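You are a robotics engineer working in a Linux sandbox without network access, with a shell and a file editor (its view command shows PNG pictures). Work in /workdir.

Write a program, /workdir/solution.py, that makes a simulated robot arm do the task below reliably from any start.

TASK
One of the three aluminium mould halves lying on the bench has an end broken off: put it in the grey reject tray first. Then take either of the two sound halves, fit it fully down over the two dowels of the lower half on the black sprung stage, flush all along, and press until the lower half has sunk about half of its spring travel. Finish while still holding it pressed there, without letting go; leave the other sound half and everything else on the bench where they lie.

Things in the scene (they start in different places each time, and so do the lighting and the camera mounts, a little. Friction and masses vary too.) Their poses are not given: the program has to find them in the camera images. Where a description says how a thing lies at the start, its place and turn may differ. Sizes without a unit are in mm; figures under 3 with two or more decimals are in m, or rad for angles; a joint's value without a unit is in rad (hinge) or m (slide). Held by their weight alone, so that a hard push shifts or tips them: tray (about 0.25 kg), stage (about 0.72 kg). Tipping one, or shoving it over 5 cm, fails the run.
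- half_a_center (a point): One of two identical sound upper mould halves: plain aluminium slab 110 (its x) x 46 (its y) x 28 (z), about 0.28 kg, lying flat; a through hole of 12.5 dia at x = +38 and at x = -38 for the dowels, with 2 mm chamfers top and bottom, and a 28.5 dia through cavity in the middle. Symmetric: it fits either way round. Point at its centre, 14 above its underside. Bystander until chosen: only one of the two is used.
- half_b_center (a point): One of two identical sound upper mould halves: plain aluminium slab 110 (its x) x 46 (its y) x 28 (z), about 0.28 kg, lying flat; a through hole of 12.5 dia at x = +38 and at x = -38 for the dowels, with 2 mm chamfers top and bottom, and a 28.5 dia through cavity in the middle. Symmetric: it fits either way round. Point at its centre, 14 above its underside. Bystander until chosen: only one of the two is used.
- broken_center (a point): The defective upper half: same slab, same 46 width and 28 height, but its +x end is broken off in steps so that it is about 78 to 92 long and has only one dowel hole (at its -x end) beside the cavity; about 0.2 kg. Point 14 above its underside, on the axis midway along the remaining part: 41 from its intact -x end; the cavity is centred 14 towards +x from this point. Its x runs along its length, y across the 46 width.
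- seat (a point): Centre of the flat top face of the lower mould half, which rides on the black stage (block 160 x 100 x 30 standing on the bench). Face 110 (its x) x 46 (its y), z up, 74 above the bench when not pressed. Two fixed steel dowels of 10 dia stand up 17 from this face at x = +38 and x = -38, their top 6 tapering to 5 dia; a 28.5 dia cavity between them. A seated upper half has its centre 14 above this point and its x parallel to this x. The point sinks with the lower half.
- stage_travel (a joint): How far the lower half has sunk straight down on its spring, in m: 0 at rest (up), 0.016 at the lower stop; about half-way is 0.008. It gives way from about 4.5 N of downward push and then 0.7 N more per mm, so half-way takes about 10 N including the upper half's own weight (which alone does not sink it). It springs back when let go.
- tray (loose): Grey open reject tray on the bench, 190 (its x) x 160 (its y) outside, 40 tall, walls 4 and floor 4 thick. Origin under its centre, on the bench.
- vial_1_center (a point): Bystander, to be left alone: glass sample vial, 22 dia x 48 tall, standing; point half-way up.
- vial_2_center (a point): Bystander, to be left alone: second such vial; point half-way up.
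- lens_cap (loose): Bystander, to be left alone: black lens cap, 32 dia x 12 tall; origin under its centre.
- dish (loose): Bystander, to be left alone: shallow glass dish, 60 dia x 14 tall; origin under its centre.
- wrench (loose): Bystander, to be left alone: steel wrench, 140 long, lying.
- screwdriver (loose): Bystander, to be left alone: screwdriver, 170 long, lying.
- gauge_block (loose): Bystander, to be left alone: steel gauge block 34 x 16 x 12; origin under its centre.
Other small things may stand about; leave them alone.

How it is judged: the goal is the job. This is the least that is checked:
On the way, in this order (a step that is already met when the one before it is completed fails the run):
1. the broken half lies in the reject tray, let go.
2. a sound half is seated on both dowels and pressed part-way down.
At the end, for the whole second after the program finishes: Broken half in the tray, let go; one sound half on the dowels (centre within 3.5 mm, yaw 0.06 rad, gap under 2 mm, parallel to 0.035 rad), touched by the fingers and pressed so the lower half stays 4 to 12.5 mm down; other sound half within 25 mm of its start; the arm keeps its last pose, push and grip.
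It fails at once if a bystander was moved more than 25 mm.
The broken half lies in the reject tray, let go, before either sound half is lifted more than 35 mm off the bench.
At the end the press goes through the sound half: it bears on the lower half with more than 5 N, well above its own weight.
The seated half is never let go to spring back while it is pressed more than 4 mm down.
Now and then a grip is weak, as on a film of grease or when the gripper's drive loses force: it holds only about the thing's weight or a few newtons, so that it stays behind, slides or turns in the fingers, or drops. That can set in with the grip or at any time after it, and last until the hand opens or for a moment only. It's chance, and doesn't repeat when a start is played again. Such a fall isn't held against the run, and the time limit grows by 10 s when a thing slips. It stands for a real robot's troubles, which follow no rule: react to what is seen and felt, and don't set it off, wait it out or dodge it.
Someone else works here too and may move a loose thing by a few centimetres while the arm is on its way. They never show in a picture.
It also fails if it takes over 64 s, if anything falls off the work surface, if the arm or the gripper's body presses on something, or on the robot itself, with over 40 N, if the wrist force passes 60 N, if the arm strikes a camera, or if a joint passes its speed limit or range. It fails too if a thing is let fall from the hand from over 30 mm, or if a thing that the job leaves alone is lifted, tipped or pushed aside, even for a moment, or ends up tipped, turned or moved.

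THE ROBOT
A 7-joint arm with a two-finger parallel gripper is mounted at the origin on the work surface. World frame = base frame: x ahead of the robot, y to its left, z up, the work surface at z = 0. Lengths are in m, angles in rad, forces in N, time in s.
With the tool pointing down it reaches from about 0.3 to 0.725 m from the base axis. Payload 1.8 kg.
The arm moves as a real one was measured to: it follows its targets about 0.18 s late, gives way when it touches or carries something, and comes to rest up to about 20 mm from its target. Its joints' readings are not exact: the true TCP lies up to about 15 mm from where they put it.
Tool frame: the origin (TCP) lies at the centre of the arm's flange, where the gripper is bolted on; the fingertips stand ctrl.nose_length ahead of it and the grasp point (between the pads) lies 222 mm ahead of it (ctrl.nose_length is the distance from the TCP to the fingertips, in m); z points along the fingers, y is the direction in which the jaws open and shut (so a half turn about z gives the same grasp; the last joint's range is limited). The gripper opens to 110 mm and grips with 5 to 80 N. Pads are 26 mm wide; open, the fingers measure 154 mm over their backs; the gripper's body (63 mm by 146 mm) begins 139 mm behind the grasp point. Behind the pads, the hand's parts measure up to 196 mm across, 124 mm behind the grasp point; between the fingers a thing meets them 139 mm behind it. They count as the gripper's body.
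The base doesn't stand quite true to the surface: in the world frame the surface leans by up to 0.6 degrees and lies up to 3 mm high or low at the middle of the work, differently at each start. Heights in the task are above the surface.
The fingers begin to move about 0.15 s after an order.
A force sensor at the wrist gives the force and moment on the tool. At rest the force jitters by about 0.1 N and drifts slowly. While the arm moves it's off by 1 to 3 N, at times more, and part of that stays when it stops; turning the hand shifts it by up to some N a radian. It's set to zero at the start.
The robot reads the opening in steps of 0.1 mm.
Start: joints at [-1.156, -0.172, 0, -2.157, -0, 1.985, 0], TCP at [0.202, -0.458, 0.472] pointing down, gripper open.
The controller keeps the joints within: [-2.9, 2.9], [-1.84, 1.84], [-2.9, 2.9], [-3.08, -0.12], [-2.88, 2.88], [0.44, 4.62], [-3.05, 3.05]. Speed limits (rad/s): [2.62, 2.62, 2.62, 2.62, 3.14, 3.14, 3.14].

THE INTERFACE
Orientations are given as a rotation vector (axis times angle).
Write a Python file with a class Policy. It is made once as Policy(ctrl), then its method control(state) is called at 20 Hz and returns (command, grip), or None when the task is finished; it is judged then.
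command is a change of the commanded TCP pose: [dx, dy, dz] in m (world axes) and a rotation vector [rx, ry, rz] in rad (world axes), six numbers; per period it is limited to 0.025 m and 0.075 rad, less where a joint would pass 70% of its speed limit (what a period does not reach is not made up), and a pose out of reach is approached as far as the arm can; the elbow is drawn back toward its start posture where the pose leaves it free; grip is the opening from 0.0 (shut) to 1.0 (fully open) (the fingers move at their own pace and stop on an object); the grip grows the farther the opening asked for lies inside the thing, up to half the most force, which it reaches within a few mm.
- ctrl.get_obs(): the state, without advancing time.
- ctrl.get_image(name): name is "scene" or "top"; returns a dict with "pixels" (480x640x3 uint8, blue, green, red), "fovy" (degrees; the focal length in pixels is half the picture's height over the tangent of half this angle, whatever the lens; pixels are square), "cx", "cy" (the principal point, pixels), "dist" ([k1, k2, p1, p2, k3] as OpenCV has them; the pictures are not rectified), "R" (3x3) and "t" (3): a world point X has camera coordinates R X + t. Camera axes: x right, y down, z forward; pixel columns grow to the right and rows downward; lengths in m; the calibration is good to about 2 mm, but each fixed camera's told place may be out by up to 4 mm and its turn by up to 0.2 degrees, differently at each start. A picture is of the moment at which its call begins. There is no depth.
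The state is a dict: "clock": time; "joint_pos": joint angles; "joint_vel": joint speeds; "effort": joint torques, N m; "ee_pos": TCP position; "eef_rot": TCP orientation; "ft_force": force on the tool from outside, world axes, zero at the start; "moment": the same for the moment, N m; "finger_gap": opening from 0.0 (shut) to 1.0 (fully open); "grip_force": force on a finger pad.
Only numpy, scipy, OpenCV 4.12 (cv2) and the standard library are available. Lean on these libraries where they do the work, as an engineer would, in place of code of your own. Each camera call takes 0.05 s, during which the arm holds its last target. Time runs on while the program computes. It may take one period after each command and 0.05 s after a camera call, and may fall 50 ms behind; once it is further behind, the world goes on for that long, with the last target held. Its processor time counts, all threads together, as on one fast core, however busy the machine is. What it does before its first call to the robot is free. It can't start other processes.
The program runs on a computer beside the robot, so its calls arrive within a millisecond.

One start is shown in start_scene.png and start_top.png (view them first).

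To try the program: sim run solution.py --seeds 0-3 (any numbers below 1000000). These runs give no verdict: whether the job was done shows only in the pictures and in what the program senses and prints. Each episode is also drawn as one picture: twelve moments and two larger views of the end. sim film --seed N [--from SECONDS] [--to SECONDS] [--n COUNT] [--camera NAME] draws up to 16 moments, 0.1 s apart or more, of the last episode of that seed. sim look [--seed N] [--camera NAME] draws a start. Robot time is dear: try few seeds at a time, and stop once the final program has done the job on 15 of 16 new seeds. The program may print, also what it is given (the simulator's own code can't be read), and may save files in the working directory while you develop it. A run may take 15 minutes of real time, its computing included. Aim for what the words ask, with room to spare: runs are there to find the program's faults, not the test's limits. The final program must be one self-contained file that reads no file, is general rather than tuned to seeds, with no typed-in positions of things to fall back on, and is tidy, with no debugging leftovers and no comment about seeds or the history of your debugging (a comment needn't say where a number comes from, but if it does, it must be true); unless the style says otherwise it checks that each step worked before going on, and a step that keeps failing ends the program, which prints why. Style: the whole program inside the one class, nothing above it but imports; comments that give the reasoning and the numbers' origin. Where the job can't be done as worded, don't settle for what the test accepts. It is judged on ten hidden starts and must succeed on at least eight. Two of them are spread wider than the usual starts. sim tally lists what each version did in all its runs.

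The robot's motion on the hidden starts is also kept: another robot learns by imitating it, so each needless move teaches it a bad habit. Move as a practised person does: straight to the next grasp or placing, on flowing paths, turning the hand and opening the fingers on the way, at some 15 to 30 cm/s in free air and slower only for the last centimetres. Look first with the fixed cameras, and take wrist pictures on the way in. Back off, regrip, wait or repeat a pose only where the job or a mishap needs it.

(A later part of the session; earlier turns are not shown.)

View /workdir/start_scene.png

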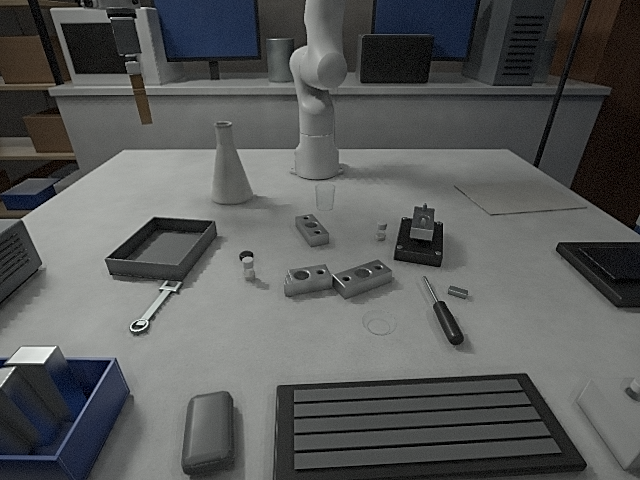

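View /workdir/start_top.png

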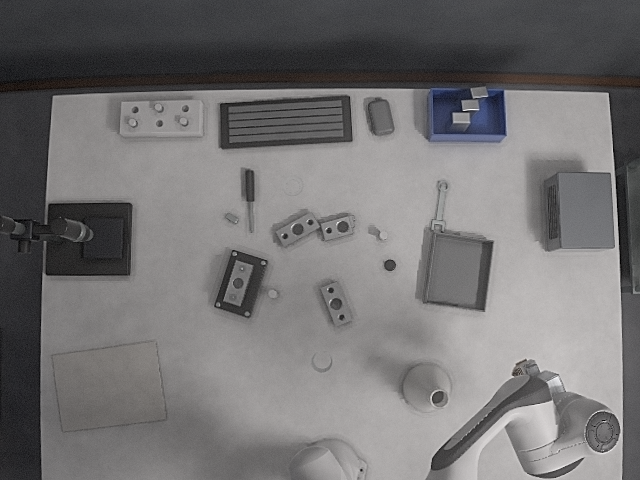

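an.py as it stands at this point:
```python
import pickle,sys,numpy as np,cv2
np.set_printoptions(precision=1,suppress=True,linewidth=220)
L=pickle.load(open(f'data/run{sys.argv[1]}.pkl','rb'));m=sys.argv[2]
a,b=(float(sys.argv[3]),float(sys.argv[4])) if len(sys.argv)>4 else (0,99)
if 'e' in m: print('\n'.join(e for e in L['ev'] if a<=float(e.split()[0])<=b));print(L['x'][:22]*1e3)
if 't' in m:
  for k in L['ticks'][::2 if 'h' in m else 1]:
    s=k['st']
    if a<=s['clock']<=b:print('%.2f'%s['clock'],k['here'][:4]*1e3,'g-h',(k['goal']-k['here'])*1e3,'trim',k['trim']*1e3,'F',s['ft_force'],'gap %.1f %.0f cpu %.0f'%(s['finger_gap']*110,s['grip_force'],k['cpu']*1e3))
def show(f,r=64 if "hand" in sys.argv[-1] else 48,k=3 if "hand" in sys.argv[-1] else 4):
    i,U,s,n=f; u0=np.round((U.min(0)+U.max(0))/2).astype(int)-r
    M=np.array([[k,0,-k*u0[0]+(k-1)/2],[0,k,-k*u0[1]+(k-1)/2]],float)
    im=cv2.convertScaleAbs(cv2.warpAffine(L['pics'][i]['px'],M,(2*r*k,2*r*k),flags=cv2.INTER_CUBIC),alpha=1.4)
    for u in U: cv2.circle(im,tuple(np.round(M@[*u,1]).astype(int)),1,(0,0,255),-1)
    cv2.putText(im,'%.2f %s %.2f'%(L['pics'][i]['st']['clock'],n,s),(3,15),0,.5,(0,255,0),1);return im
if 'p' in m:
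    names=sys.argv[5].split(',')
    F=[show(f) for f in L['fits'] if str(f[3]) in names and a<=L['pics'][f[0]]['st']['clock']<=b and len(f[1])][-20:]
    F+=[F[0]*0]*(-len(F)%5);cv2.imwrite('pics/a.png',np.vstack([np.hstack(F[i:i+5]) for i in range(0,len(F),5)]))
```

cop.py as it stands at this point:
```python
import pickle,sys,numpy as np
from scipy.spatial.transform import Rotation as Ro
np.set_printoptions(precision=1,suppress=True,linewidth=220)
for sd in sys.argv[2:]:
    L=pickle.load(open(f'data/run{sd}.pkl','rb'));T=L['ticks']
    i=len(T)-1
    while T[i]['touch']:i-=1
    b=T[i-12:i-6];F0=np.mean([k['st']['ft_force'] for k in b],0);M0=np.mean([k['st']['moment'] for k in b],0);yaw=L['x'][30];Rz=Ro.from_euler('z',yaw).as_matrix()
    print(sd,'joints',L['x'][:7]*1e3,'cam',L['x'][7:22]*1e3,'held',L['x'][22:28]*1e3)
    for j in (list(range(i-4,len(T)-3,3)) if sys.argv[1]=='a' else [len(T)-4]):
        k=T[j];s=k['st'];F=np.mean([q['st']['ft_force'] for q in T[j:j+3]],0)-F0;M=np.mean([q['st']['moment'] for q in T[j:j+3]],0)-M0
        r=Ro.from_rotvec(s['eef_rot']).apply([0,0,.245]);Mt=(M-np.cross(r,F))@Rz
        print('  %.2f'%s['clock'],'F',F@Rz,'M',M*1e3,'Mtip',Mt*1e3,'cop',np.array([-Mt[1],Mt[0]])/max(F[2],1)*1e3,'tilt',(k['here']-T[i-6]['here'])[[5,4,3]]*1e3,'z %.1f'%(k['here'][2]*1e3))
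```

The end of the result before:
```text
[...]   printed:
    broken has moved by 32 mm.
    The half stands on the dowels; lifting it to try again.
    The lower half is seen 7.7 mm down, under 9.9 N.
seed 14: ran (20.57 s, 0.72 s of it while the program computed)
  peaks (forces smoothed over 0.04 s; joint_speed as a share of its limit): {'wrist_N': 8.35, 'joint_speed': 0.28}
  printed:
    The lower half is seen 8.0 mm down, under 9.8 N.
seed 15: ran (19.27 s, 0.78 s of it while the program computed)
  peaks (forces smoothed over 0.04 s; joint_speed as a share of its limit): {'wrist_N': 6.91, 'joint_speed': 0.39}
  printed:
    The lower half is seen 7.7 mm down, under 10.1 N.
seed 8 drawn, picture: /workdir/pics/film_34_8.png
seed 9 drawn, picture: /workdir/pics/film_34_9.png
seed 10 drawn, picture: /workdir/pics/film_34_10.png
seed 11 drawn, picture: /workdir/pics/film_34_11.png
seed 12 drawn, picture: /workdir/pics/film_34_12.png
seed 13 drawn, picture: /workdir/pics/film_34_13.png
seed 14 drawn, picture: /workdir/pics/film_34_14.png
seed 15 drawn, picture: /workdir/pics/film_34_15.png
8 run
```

```bash
cd /workdir; python3 an.py 13 e 0 1; python3 an.py 13 e 11 24; python3 an.py 13 th 15 24; python3 an.py 13 p 14 24 held,stage; python3 cop.py e 8 9 10 11 12 13 14 15
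```

View /workdir/pics/a.png

```text
0.20 see 0 top stage [2.  3.4 4.7] score 1.43 / 1.43 surp 0.08 
0.20 see 0 top tray [ -1.9  -0.9 -74. ] score 0.75 / 0.75 surp 0.15 
0.20 see 0 top broken [  1.3  -0.9 -74.3] score 0.91 / 0.91 surp 0.15 
0.20 see 0 top half_a [  1.4  -2.  -14.6] score 1.03 / 1.03 surp 0.06 
0.20 see 0 top half_b [  0.9  -1.5 -22.5] score 1.13 / 1.13 surp 0.06 
0.20 see 1 scene stage [-9.1 -1.  20.3] score 1.13 / 1.13 surp 1.88 
0.20 see 1 scene broken [-1.1 -5.  17.2] score 0.97 / 0.97 surp 2.96 
0.20 see 1 scene half_a [-1.7 -1.2  0. ] score 1.07 / 1.07 surp 1.36 
0.20 see 1 scene half_b [-0.5  0.8 -9.9] score 0.98 / 0.98 surp 1.16 
0.20 see 1 scene tray [ 0.5  4.5 28.5] score 0.82 / 0.82 surp 1.14 
0.20 see 0 top hand [-3.4 -3.2] score 1.90 / 0.00 surp 0.81 
[ 0.2  8.8  8.3 -0.9 16.9  7.1  9.6  3.7 -1.8 -0.1 -1.8 -1.6 -1.7 -0.2  0.9  1.2  0.7  1.7  4.7  2.4 -6.2  1.1]
11.10 see 28 top hand [0.4 0.2] score 1.61 / 0.00 surp 0.55 
11.35 see 29 scene hand [-0.2 -0.5 -3.5] score 1.36 / 0.00 surp 0.81 
11.35 see 29 scene half_b [0.  0.5 0. ] score 0.88 / 0.98 surp 0.66 
11.60 see 30 scene hand [ 0.  -0.2 -3.5] score 1.26 / 0.00 surp 0.48 
11.60 see 30 scene half_b [-0.5  0.8  0. ] score 0.94 / 0.98 surp 1.12 
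11.85 see 31 top hand [0.2 0. ] score 1.62 / 0.00 surp 0.26 
12.10 see 32 scene hand [ 0.   0.  -3.5] score 1.22 / 0.00 surp 0.31 
12.10 see 32 scene half_b [-0.5  0.3  0. ] score 0.91 / 0.98 surp 0.56 
13.35 see 33 scene hand [ 0.   1.6 -3.8] score 1.22 / 0.00 surp 2.38 
13.35 see 33 scene stage [0.  0.3 5. ] score 1.16 / 1.13 surp 0.48 
13.35 see 33 scene held [-0.8  0.  -6.1] score 1.10 / 0.00 surp 1.26 [-1.8  0.   2.8 -0.   0.1  0.2]
13.60 see 34 top hand [0.  0.2] score 1.62 / 0.00 surp 0.28 
13.85 see 35 scene hand [ 0.  -0.9 -3.5] score 1.08 / 0.00 surp 1.41 
13.85 see 35 scene stage [0.  0.3 5. ] score 1.21 / 1.13 surp 0.51 
13.85 see 35 scene held [-0.5 -0.5  0. ] score 0.97 / 0.00 surp 0.99 [-2.   0.1  2.9 -0.1  0.1  0.2]
14.10 see 36 scene hand [0.2 0.2 0. ] score 1.25 / 0.00 surp 0.48 
14.10 see 36 scene stage [0. 0. 0.] score 1.19 / 1.13 surp 0.00 
14.10 see 36 scene held [ 0.  0. -6.] score 1.12 / 0.00 surp 0.55 [-2.   0.1  3.  -0.1 -0.6  0.4]
14.35 see 37 top hand [-0.2  0. ] score 1.68 / 0.00 surp 0.26 
14.60 see 38 scene hand [0.2 0.5 3.3] score 1.60 / 0.00 surp 0.77 
14.60 see 38 scene stage [0.  0.  4.9] score 1.24 / 1.13 surp 0.36 
14.60 see 38 scene held [-0.3  0.7 -7.4] score 0.92 / 0.00 surp 1.40 [-2.2  0.2  2.8 -0.1 -1.2  0.5]
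14.85 see 39 scene hand [0.  0.7 0. ] score 1.63 / 0.00 surp 1.05 
14.85 see 39 scene stage [ 0.5  0.3 -9.9] score 1.13 / 1.13 surp 0.83 
14.85 see 39 scene held [ 0.   0.2 16.6] score 0.90 / 0.00 surp 1.05 [-2.3  0.2  2.8 -0.1 -0.4  0.2]
15.10 see 40 top hand [0.4 0. ] score 1.74 / 0.00 surp 0.49 
17.30 see 41 scene hand [0. 1. 0.] score 1.53 / 0.00 surp 1.42 
17.30 see 41 scene stage [6.9 2.5 9.1] score 1.03 / 1.13 surp 5.38 
17.30 see 41 scene held [ -0.2   0.5 -28.5] score 1.16 / 0.00 surp 1.37 [-3.1  0.2  2.8 -0.1 -6.   0.7]
17.55 see 42 scene hand [-0.3  0.5 -3.3] score 1.53 / 0.00 surp 0.82 
17.55 see 42 scene stage [4.3 1.6 4.3] score 1.03 / 1.13 surp 3.33 
17.55 see 42 scene held [  0.    0.  -18.6] score 1.16 / 0.00 surp 0.95 [-3.1  0.2  2.9 -0.1 -7.9  1.1]
17.80 see 43 top hand [0.2 0. ] score 1.75 / 0.00 surp 0.26 
18.05 see 44 scene hand [ 0.   0.5 -3.3] score 1.51 / 0.00 surp 0.74 
18.05 see 44 scene stage [-3.8 -1.8  4.8] score 1.20 / 1.13 surp 3.06 
18.05 see 44 scene held [ 0.8 -0.3 18.4] score 1.13 / 0.00 surp 1.85 [-2.6  0.2  2.9 -0.1 -6.6  0.8]
18.30 see 45 scene hand [ 0.   1.  -3.3] score 1.52 / 0.00 surp 1.47 
18.30 see 45 scene stage [-2.5 -1.  10.1] score 1.21 / 1.13 surp 2.06 
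18.30 see 45 scene held [ 0.3 -0.3  9.6] score 1.07 / 0.00 surp 0.90 [-2.5  0.1  3.1 -0.1 -5.9  0.6]
18.55 see 46 top hand [0.2 0. ] score 1.76 / 0.00 surp 0.26 
18.80 see 47 scene hand [0.  0.7 0. ] score 1.56 / 0.00 surp 1.08 
18.80 see 47 scene stage [-1.6 -0.8  5. ] score 1.20 / 1.13 surp 1.35 
18.80 see 47 scene held [ 0.3 -0.3  9.7] score 1.14 / 0.00 surp 0.91 [-2.3  0.1  3.2 -0.1 -5.4  0.5]
19.05 see 48 scene hand [-0.5 -0.5  0. ] score 1.55 / 0.00 surp 0.96 
19.05 see 48 scene stage [-1.1 -0.3  0. ] score 1.20 / 1.13 surp 0.86 
19.05 see 48 scene held [0. 0. 0.] score 1.14 / 0.00 surp 0.00 [-2.2  0.1  3.1 -0.1 -5.5  0.5]
19.30 see 49 top hand [0.4 0.2] score 1.73 / 0.00 surp 0.55 
[ 0.2  8.8  8.3 -0.9 16.9  7.1  9.6  3.7 -1.8 -0.1 -1.8 -1.6 -1.7 -0.2  0.9  1.2  0.7  1.7  4.7  2.4 -6.2  1.1]
15.00 [ 573.1 -584.   120.5 -234.1] g-h [  2.5 -25.3 -12.1  75.4   4.3   0.2] trim [  4.    7.4   8.8   6.8 -11.1   2.3] F [ 1.6 -0.5 -3.5] gap 43.6 40 cpu 6
15.15 [ 573.7 -602.9  116.8 -180.2] g-h [ 1.9 -6.4 -8.3 21.5  1.8 -1.7] trim [  4.1   7.    8.9   9.9 -11.    2. ] F [-0.2 -1.1 -3.1] gap 43.6 40 cpu 5
15.25 [ 574.1 -607.1  113.9 -167. ] g-h [ 1.5 -2.2 -5.4  8.3  0.3 -1.2] trim [  4.4   6.7   8.9  11.6 -11.1   1.7] F [ 0.  -0.4 -2.9] gap 43.6 40 cpu 10
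15.35 [ 574.6 -606.1  110.9 -160.6] g-h [ 1.1 -3.2 -6.   1.9 -1.  -1.1] trim [  4.5   6.2   8.8  12.2 -11.3   1.5] F [ 0.2 -0.3 -2.5] gap 43.6 40 cpu 2
15.45 [ 574.7 -602.9  108.5 -157. ] g-h [ 0.9 -6.4 -7.  -1.6 -1.9 -2.1] trim [  4.7   5.4   8.8  12.  -11.7   1.3] F [ 0.5 -0.1 -3. ] gap 43.6 40 cpu 6
15.55 [ 575.4 -601.   105.9 -155.3] g-h [ 0.3 -8.3 -8.  -3.3  0.4 -1.1] trim [  4.7   4.3   9.   11.5 -11.7   1.1] F [ 0.1 -0.  -2.8] gap 43.6 40 cpu 4
15.65 [ 575.3 -601.1  102.8 -155.5] g-h [ 0.3 -8.2 -8.3 -3.1  1.9 -0.7] trim [  4.7   3.3   9.   11.  -11.5   1. ] F [ 0.3 -0.7 -3.6] gap 43.6 40 cpu 0
15.75 [ 575.1 -602.6   99.4 -157. ] g-h [ 0.5 -6.7 -8.5 -1.6  2.1 -0.7] trim [  4.8   2.2   9.1  10.6 -11.2   0.9] F [ 1.  -0.  -3.6] gap 43.6 40 cpu 2
15.85 [ 575.5 -603.6   97.8 -158.3] g-h [ 0.1 -5.7 -9.3 -0.3  3.3 -0.7] trim [  4.8   2.2   9.1  10.6 -10.7   0.8] F [0.3 0.4 1.3] gap 43.6 40 cpu 3
15.95 [ 576.3 -604.2   97.9 -159.1] g-h [ -0.7  -5.1 -11.3   0.5   5.5  -0. ] trim [  4.8   2.2   9.1  10.6 -10.    0.8] F [-0.2  0.5  1.6] gap 43.6 40 cpu 0
16.05 [ 576.5 -604.5   97.8 -159.7] g-h [ -0.9  -4.8 -12.9   1.1   6.4  -0.3] trim [ 4.8  2.2  9.1 10.6 -9.1  0.8] F [0.2 0.2 2.2] gap 43.6 40 cpu 3
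16.15 [ 576.5 -604.4   97.3 -159.9] g-h [ -0.9  -4.9 -13.8   1.3   6.4  -1.2] trim [ 4.8  2.2  9.1 10.6 -8.1  0.6] F [ 1.  -0.4  2.5] gap 43.6 40 cpu 4
16.25 [ 576.4 -604.4   96.5 -160.1] g-h [ -0.8  -4.9 -14.5   1.5   6.2  -2.1] trim [ 4.8  2.2  9.1 10.6 -7.2  0.4] F [ 0.2 -0.9  2.5] gap 43.6 40 cpu 2
16.35 [ 576.5 -604.4   95.7 -160.3] g-h [ -0.9  -4.9 -14.7   1.7   6.1  -2.8] trim [ 4.8  2.2  9.1 10.6 -6.3 -0. ] F [ 0.2 -0.4  2.9] gap 43.6 40 cpu 3
16.45 [ 576.5 -604.3   95.  -159.5] g-h [ -0.8  -5.  -14.6   0.9   5.6  -3.1] trim [ 4.8  2.2  9.1 10.6 -5.4 -0.5] F [ 0.4 -0.2  3.6] gap 43.6 40 cpu 5
16.55 [ 576.4 -604.4   94.7 -158.3] g-h [ -0.7  -4.9 -14.5  -0.3   5.1  -3. ] trim [ 4.8  2.2  9.1 10.6 -4.7 -0.9] F [ 0.5 -0.5  3.8] gap 43.6 40 cpu 5
16.65 [ 576.4 -604.4   94.7 -157.1] g-h [ -0.8  -4.9 -14.6  -1.5   5.   -2.7] trim [ 4.8  2.2  9.1 10.6 -3.9 -1.3] F [ 0.6 -0.4  4.1] gap 43.6 40 cpu 4
16.75 [ 576.4 -604.3   94.6 -155.8] g-h [ -0.8  -5.  -14.7  -2.8   4.6  -2.6] trim [ 4.8  2.2  9.1 10.6 -3.2 -1.7] F [ 0.8 -0.7  3.9] gap 43.6 40 cpu 0
16.85 [ 576.4 -604.3   94.5 -154.9] g-h [ -0.7  -5.  -14.8  -3.7   4.2  -2.3] trim [ 4.8  2.2  9.1 10.6 -2.6 -2. ] F [ 0.5 -0.4  4.1] gap 43.6 40 cpu 3
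16.95 [ 576.4 -604.3   94.5 -154.4] g-h [ -0.8  -5.  -14.7  -4.2   3.9  -1.9] trim [ 4.8  2.2  9.1 10.6 -2.  -2.3] F [ 1.  -0.6  4.1] gap 43.6 40 cpu 4
17.05 [ 576.4 -604.2   94.5 -154. ] g-h [ -0.7  -5.1 -14.7  -4.6   3.6  -1.6] trim [ 4.8  2.2  9.1 10.6 -1.5 -2.5] F [ 0.9 -0.3  4.2] gap 43.6 40 cpu 4
17.15 [ 576.4 -604.2   94.5 -153.6] g-h [ -0.8  -5.1 -15.   -5.    3.4  -1.3] trim [ 4.8  2.2  9.1 10.6 -0.9 -2.7] F [ 0.5 -0.5  3.8] gap 43.6 40 cpu 3
17.30 [ 576.3 -604.1   94.3 -151.4] g-h [ 0.2 -2.3 14.2 -4.7 -2.8 -2.2] trim [ 4.7  1.5  8.5  9.8 -0.2 -2.9] F [ 0.4 -0.4  3.9] gap 43.6 40 cpu 74
17.40 [ 576.4 -604.    94.3 -151.5] g-h [ 0.1 -2.3 14.2 -4.7 -2.7 -2.2] trim [ 4.6  0.7  7.9  8.9  0.2 -3.1] F [ 0.  -0.2  4. ] gap 43.6 40 cpu 4
17.55 [ 576.6 -604.    94.7 -151.3] g-h [ 0.7 -0.  13.7 -3.8 -4.2 -2.7] trim [ 4.3 -0.4  7.   7.7  1.  -3.4] F [-0.5  0.3  3. ] gap 43.6 40 cpu 62
17.65 [ 576.8 -604.    97.7 -150.6] g-h [ 0.5 -0.1 10.7 -4.5 -6.9 -3.9] trim [ 4.2 -1.1  6.4  6.8  1.2 -3.7] F [-0.7  0.2  1.4] gap 43.6 40 cpu 5
17.80 [ 577.6 -602.7  102.7 -151.2] g-h [-0.3 -1.4  5.7 -3.9 -4.5 -4. ] trim [ 3.9 -2.1  6.5  5.7  0.8 -4.5] F [ 0.5 -1.  -3.1] gap 43.6 40 cpu 27
17.90 [ 578.1 -601.9  103.8 -152. ] g-h [-0.8 -2.1  4.7 -3.1 -2.6 -3.5] trim [ 3.7 -2.7  7.1  5.1  0.6 -4.9] F [ 0.2 -0.1 -3. ] gap 43.6 40 cpu 5
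18.05 [ 578.  -601.1  103.8 -152.6] g-h [-0.9 -4.8  4.7 -0.3 -1.1 -3.9] trim [ 3.5 -3.4  8.   4.4  0.2 -5.7] F [ 0.3 -0.4 -3. ] gap 43.6 40 cpu 61
18.15 [ 578.1 -601.3  104.1 -152. ] g-h [-1.  -4.6  4.4 -0.9 -0.9 -3.4] trim [ 3.3 -3.8  8.6  3.9 -0.1 -6.2] F [ 0.4 -0.1 -3.1] gap 43.6 40 cpu 4
18.30 [ 578.4 -601.9  104.8 -151.9] g-h [-1.7 -5.2  3.6  2.9  0.6 -2.4] trim [ 3.1 -4.3  9.4  3.  -0.4 -6.7] F [ 0.4 -0.2 -3.4] gap 43.6 40 cpu 74
18.40 [ 578.5 -602.8  105.5 -152.1] g-h [-1.9 -4.3  2.9  3.2  1.2 -1.7] trim [ 2.9 -4.5  9.8  2.5 -0.4 -6.9] F [-0.   0.4 -3.4] gap 43.6 40 cpu 6
18.55 [ 578.4 -604.2  106.6 -152.4] g-h [-1.8 -2.8  1.8  3.5  1.3 -1.1] trim [ 2.6 -4.8 10.3  2.1 -0.4 -7.1] F [ 0.6 -0.2 -3.5] gap 43.6 40 cpu 29
18.65 [ 578.6 -604.9  107.2 -152.5] g-h [-1.9 -2.2  1.2  3.6  2.  -0.5] trim [ 2.4 -5.  10.5  2.1 -0.2 -7.2] F [ 0.7 -0.6 -3.1] gap 43.6 40 cpu 8
18.80 [ 578.5 -605.4  107.5 -152.4] g-h [-1.9 -2.6  0.8  5.4  2.6 -0. ] trim [ 2.  -5.3 10.7  2.5  0.3 -7.2] F [ 0.5 -0.5 -3.3] gap 43.6 40 cpu 75
18.90 [ 578.4 -605.4  107.5 -152.5] g-h [-1.9 -2.6  0.8  5.5  2.6 -0.3] trim [ 1.7 -5.5 10.8  3.   0.6 -7.2] F [ 0.6 -0.3 -3. ] gap 43.6 40 cpu 8
19.05 [ 578.4 -605.7  107.6 -151.8] g-h [-2.1 -2.6  0.8  4.8  2.1 -0. ] trim [ 1.3 -5.8 11.   3.6  1.  -7.2] F [ 0.8 -0.3 -3.2] gap 43.6 40 cpu 74
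19.15 [ 578.3 -606.1  107.7 -151.1] g-h [-2.  -2.2  0.7  4.2  1.7  0.4] trim [ 1.  -6.  11.1  3.9  1.2 -7.2] F [ 0.6 -0.1 -3.8] gap 43.6 40 cpu 5
19.30 [ 577.9 -606.6  107.7 -151.5] g-h [-1.6 -1.7  0.7  4.5  1.6 -0. ] trim [ 0.7 -6.3 11.3  4.7  1.6 -7.1] F [ 0.5 -0.2 -3. ] gap 43.6 40 cpu 33
19.40 [ 577.5 -606.8  107.8 -151.8] g-h [-1.2 -1.6 -2.9  4.9  1.7 -0.5] trim [ 0.6 -6.5 11.4  5.4  1.8 -7.2] F [ 0.4  0.1 -3.3] gap 43.6 40 cpu 2
19.50 [ 577.1 -607.   107.6 -151.9] g-h [-0.8 -1.4 -6.2  5.   1.4 -0.8] trim [ 0.4 -6.7 11.5  6.1  2.1 -7.3] F [ 0.9 -0.4 -3.3] gap 43.6 40 cpu 1
19.60 [ 575.4 -607.1  106.1 -152.1] g-h [ 0.9 -1.2 -8.3  5.1 -1.2 -2.9] trim [ 0.5 -6.9 11.6  6.8  2.  -7.6] F [ 0.8 -0.2 -3.2] gap 43.6 40 cpu 3
19.70 [ 573.6 -607.4  103.9 -151.9] g-h [ 2.7 -0.9 -9.5  5.  -3.3 -4.1] trim [ 0.8 -7.  11.5  7.6  1.6 -8.2] F [ 0.5 -0.5 -3.4] gap 43.6 40 cpu 3
19.80 [ 572.4 -607.5  101.4 -151.6] g-h [  3.9  -0.9 -10.5   4.6  -3.5  -4.1] trim [ 1.4 -7.2 11.3  8.3  1.1 -8.8] F [ 0.3 -0.7 -3. ] gap 43.6 40 cpu 0
19.90 [ 572.  -607.5   98.6 -151.6] g-h [  4.3  -0.9 -11.2   4.7  -3.   -3.9] trim [ 2.  -7.3 11.   8.9  0.6 -9.4] F [ 0.3 -0.3 -3.2] gap 43.6 40 cpu 1
20.00 [ 573.1 -607.5   96.5 -151.6] g-h [  3.2  -0.9 -12.5   4.6  -1.3  -2.7] trim [ 2.  -7.3 11.   8.9  0.3 -9.9] F [ 1.2 -1.2 -2.1] gap 43.6 40 cpu 7
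20.10 [ 574.4 -609.3   94.2 -151.7] g-h [  1.9   0.9 -13.6   4.8   0.5   0.2] trim [  2.   -7.3  11.    8.9   0.3 -10. ] F [-0.1 -1.4 -2.5] gap 43.6 40 cpu 3
20.20 [ 574.3 -611.6   89.8 -151.9] g-h [  1.8   2.8 -12.8   5.    0.2   2.3] trim [ 2.  -7.3 11.   8.9  0.4 -9.7] F [ 0.1 -1.4 -2.6] gap 43.6 40 cpu 3
20.30 [ 573.9 -612.    85.  -152.3] g-h [  2.3   3.2 -11.5   5.4  -0.3   1.9] trim [ 2.  -7.3 11.   8.9  0.3 -9.5] F [-0.1 -0.4 -3.2] gap 43.6 40 cpu 1
20.40 [ 574.1 -611.7   80.9 -152.1] g-h [  2.1   2.9 -10.6   5.2   0.3   2.2] trim [ 2.  -7.3 11.   8.9  0.3 -9.2] F [-0.2 -0.9  1.3] gap 43.6 40 cpu 1
20.50 [ 574.4 -611.5   80.2 -151.9] g-h [  1.8   2.7 -12.9   5.    1.7   2.1] trim [ 2.  -7.3 11.   8.9  0.3 -9. ] F [ 0.  -0.   2.5] gap 43.6 40 cpu 3
20.60 [ 574.5 -611.3   80.2 -151.8] g-h [  1.7   2.5 -15.9   4.9   2.8   2.1] trim [ 2.  -7.3 11.   8.9  0.4 -8.7] F [-0.3 -0.3  2.4] gap 43.6 40 cpu 4
20.70 [ 574.5 -611.3   79.9 -151.8] g-h [  1.7   2.5 -18.5   4.9   3.5   2.1] trim [ 2.  -7.3 11.   8.9  0.6 -8.4] F [-0.4 -0.4  2.7] gap 43.6 40 cpu 3
20.80 [ 574.6 -611.3   78.7 -151.9] g-h [  1.6   2.5 -20.3   4.9   4.    2.1] trim [ 2.  -7.3 11.   8.9  0.9 -8.1] F [-0.9 -0.   3.2] gap 43.6 40 cpu 2
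20.90 [ 574.6 -611.3   77.  -151.8] g-h [  1.5   2.4 -20.7   4.9   4.    1.4] trim [ 2.  -7.3 11.   8.9  1.2 -7.9] F [-1.1  0.6  4.5] gap 43.6 40 cpu 2
21.00 [ 574.6 -611.4   75.4 -151.3] g-h [  1.6   2.5 -20.5   4.4   4.    1.5] trim [ 2.  -7.3 11.   8.9  1.5 -7.7] F [-0.6  0.3  5.1] gap 43.6 40 cpu 6
21.10 [ 574.6 -611.5   74.5 -148.9] g-h [  1.5   2.6 -20.5   2.    3.    2.6] trim [ 2.  -7.3 11.   8.9  1.8 -7.3] F [-0.2 -0.2  5.9] gap 43.6 40 cpu 2
21.20 [ 574.6 -611.4   74.2 -148.7] g-h [  1.5   2.6 -20.9   1.8   3.    2.3] trim [ 2.  -7.3 11.   8.9  2.  -7. ] F [-0.3 -0.3  6.1] gap 43.6 40 cpu 2
21.30 [ 574.6 -611.5   74.2 -148.9] g-h [  1.5   2.7 -21.4   1.9   3.4   1.8] trim [ 2.  -7.3 11.   8.9  2.4 -6.6] F [-0.6  0.   6.5] gap 43.6 40 cpu 4
21.40 [ 574.6 -611.4   74.1 -148.8] g-h [  1.5   2.6 -21.8   1.8   3.5   1.5] trim [ 2.  -7.3 11.   8.9  2.9 -6.3] F [-0.5 -0.2  6.5] gap 43.6 40 cpu 3
21.50 [ 574.6 -611.4   73.9 -148.3] g-h [  1.5   2.6 -21.8   1.4   3.1   1.4] trim [ 2.  -7.3 11.   8.9  3.3 -6. ] F [-0.5 -0.1  6.8] gap 43.6 40 cpu 6
21.60 [ 574.6 -611.5   73.6 -148. ] g-h [  1.5   2.6 -21.7   1.1   2.8   1.2] trim [ 2.  -7.3 11.   8.9  3.7 -5.8] F [-0.5  0.   6.7] gap 43.6 40 cpu 3
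21.75 [ 574.6 -611.6   73.5 -147.6] g-h [  1.5   2.7 -21.6   0.7   2.9   1.1] trim [ 2.  -7.3 11.   8.9  3.8 -5.7] F [-0.7  0.4  7.1] gap 43.6 40 cpu 27
8 joints [ 0.3  9.2  6.4  1.4 19.1  5.1 26.9] cam [-0.   0.1 -0.4  2.8  2.4 -1.  -0.4 -0.5  1.   0.5  4.7  1.3  1.7 -5.1  3.1] held [ 2.  -0.1  3.7  0.1 -4.5  0.1]
  16.27 F [-1.8 -0.4 10.7] M [ 47.4 541.5  64.6] Mtip [265.6  73.   69.2] cop [-6.8 24.8] tilt [-0.6 -0.3 -0.3] z 74.0
9 joints [-4.5  9.  14.8  1.5 20.2  4.  24.4] cam [ 2.   0.3  1.1 -2.7 -1.9  0.7 -1.4  1.2 -1.4  0.7  0.9  3.6  2.2 -8.2 -3.9] held [-1.3  0.   2.9 -0.  -1.1  0.5]
  18.83 F [-1.2  1.8 10.1] M [357.8 723.1 -47.4] Mtip [ 99.9 273.7 -29.6] cop [-27.2   9.9] tilt [0.  7.1 3.8] z 79.5
10 joints [-1.6  9.9 10.7 -1.2 19.4  9.8  7.9] cam [-0.7 -0.9  0.7 -1.1 -1.   1.5 -0.1  2.   0.7  2.8  1.7  0.2  2.4 -8.8  5.4] held [ 2.   0.3  3.6 -0.2 -8.6  0.5]
  18.43 F [-1.2 -1.1  9.2] M [-44.8 408.3 -18.7] Mtip [135.2  77.6 -17.7] cop [-8.4 14.6] tilt [-2.7  4.9  0.1] z 76.4
11 joints [-3.6 11.5  6.3  1.1  9.   1.6 -3.1] cam [-1.1 -3.7 -0.6  4.8  4.7 -0.2 -1.8  0.1 -1.  -0.4  0.9 -1.   0.4 -0.1  0.3] held [ 1.8  0.1  2.9 -0.1 -5.3 -0.3]
  14.17 F [-1.4 -0.7 10.5] M [-369.8  609.5    7.5] Mtip [-370.8  121.8    8. ] cop [-11.6 -35.2] tilt [ 1.8 -1.2 -3.9] z 70.6
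12 joints [  1.3   5.4   7.6  -3.8  18.9   8.9 -23.7] cam [ 0.7 -2.   1.3 -0.6  1.6  1.1 -3.  -1.1  3.   2.3  2.9  3.7  4.1  1.3 -1.5] held [-0.2  0.6  2.8 -0.5 10.1  1.4]
  17.49 F [-1.  -0.2  9. ] M [-36.8 248.7  97.3] Mtip [63.3 -6.1 99.7] cop [0.7 7. ] tilt [ 8.9  5.4 -7.9] z 77.0
13 joints [ 0.2  8.8  8.3 -0.9 16.9  7.1  9.6] cam [ 3.7 -1.8 -0.1 -1.8 -1.6 -1.7 -0.2  0.9  1.2  0.7  1.7  4.7  2.4 -6.2  1.1] held [-2.2  0.1  3.1 -0.1 -5.6  0.5]
  21.55 F [-1.1 -0.   9.7] M [-98.9 432.3 -77.5] Mtip [-114.6  135.5  -73.6] cop [-14.  -11.8] tilt [-4.6  2.6  4. ] z 73.7
14 joints [-1.9  9.1 13.  -1.8 18.7  6.2 15.3] cam [-0.4  0.1 -0.5 -2.6  2.1 -1.8 -0.5  1.9 -1.6 -0.8  1.8  2.9  3.2  4.7 -0.9] held [-2.4  0.2  2.2 -0.1  6.2 -0.9]
  18.87 F [-0.5 -2.2  9.8] M [-524.1  316.9  -36.8] Mtip [ -8.4 120.4 -29.2] cop [-12.3  -0.9] tilt [-5.1  2.6 -6.1] z 74.3
15 joints [-4.5  8.3 11.6  1.  19.1  4.9 22.4] cam [ 0.2 -1.3 -1.3 -0.7  2.2 -0.7 -1.5  0.8  0.1 -1.5  2.8  2.8  1.5  1.5  8.3] held [-2.3  0.3  5.4 -0.2  0.2 -1.4]
  17.53 F [ 0.3  0.2 10. ] M [-35.9  76.3  10.3] Mtip [-91.4 169.5   9.2] cop [-17.   -9.2] tilt [-2.   2.6  4.8] z 74.2
```

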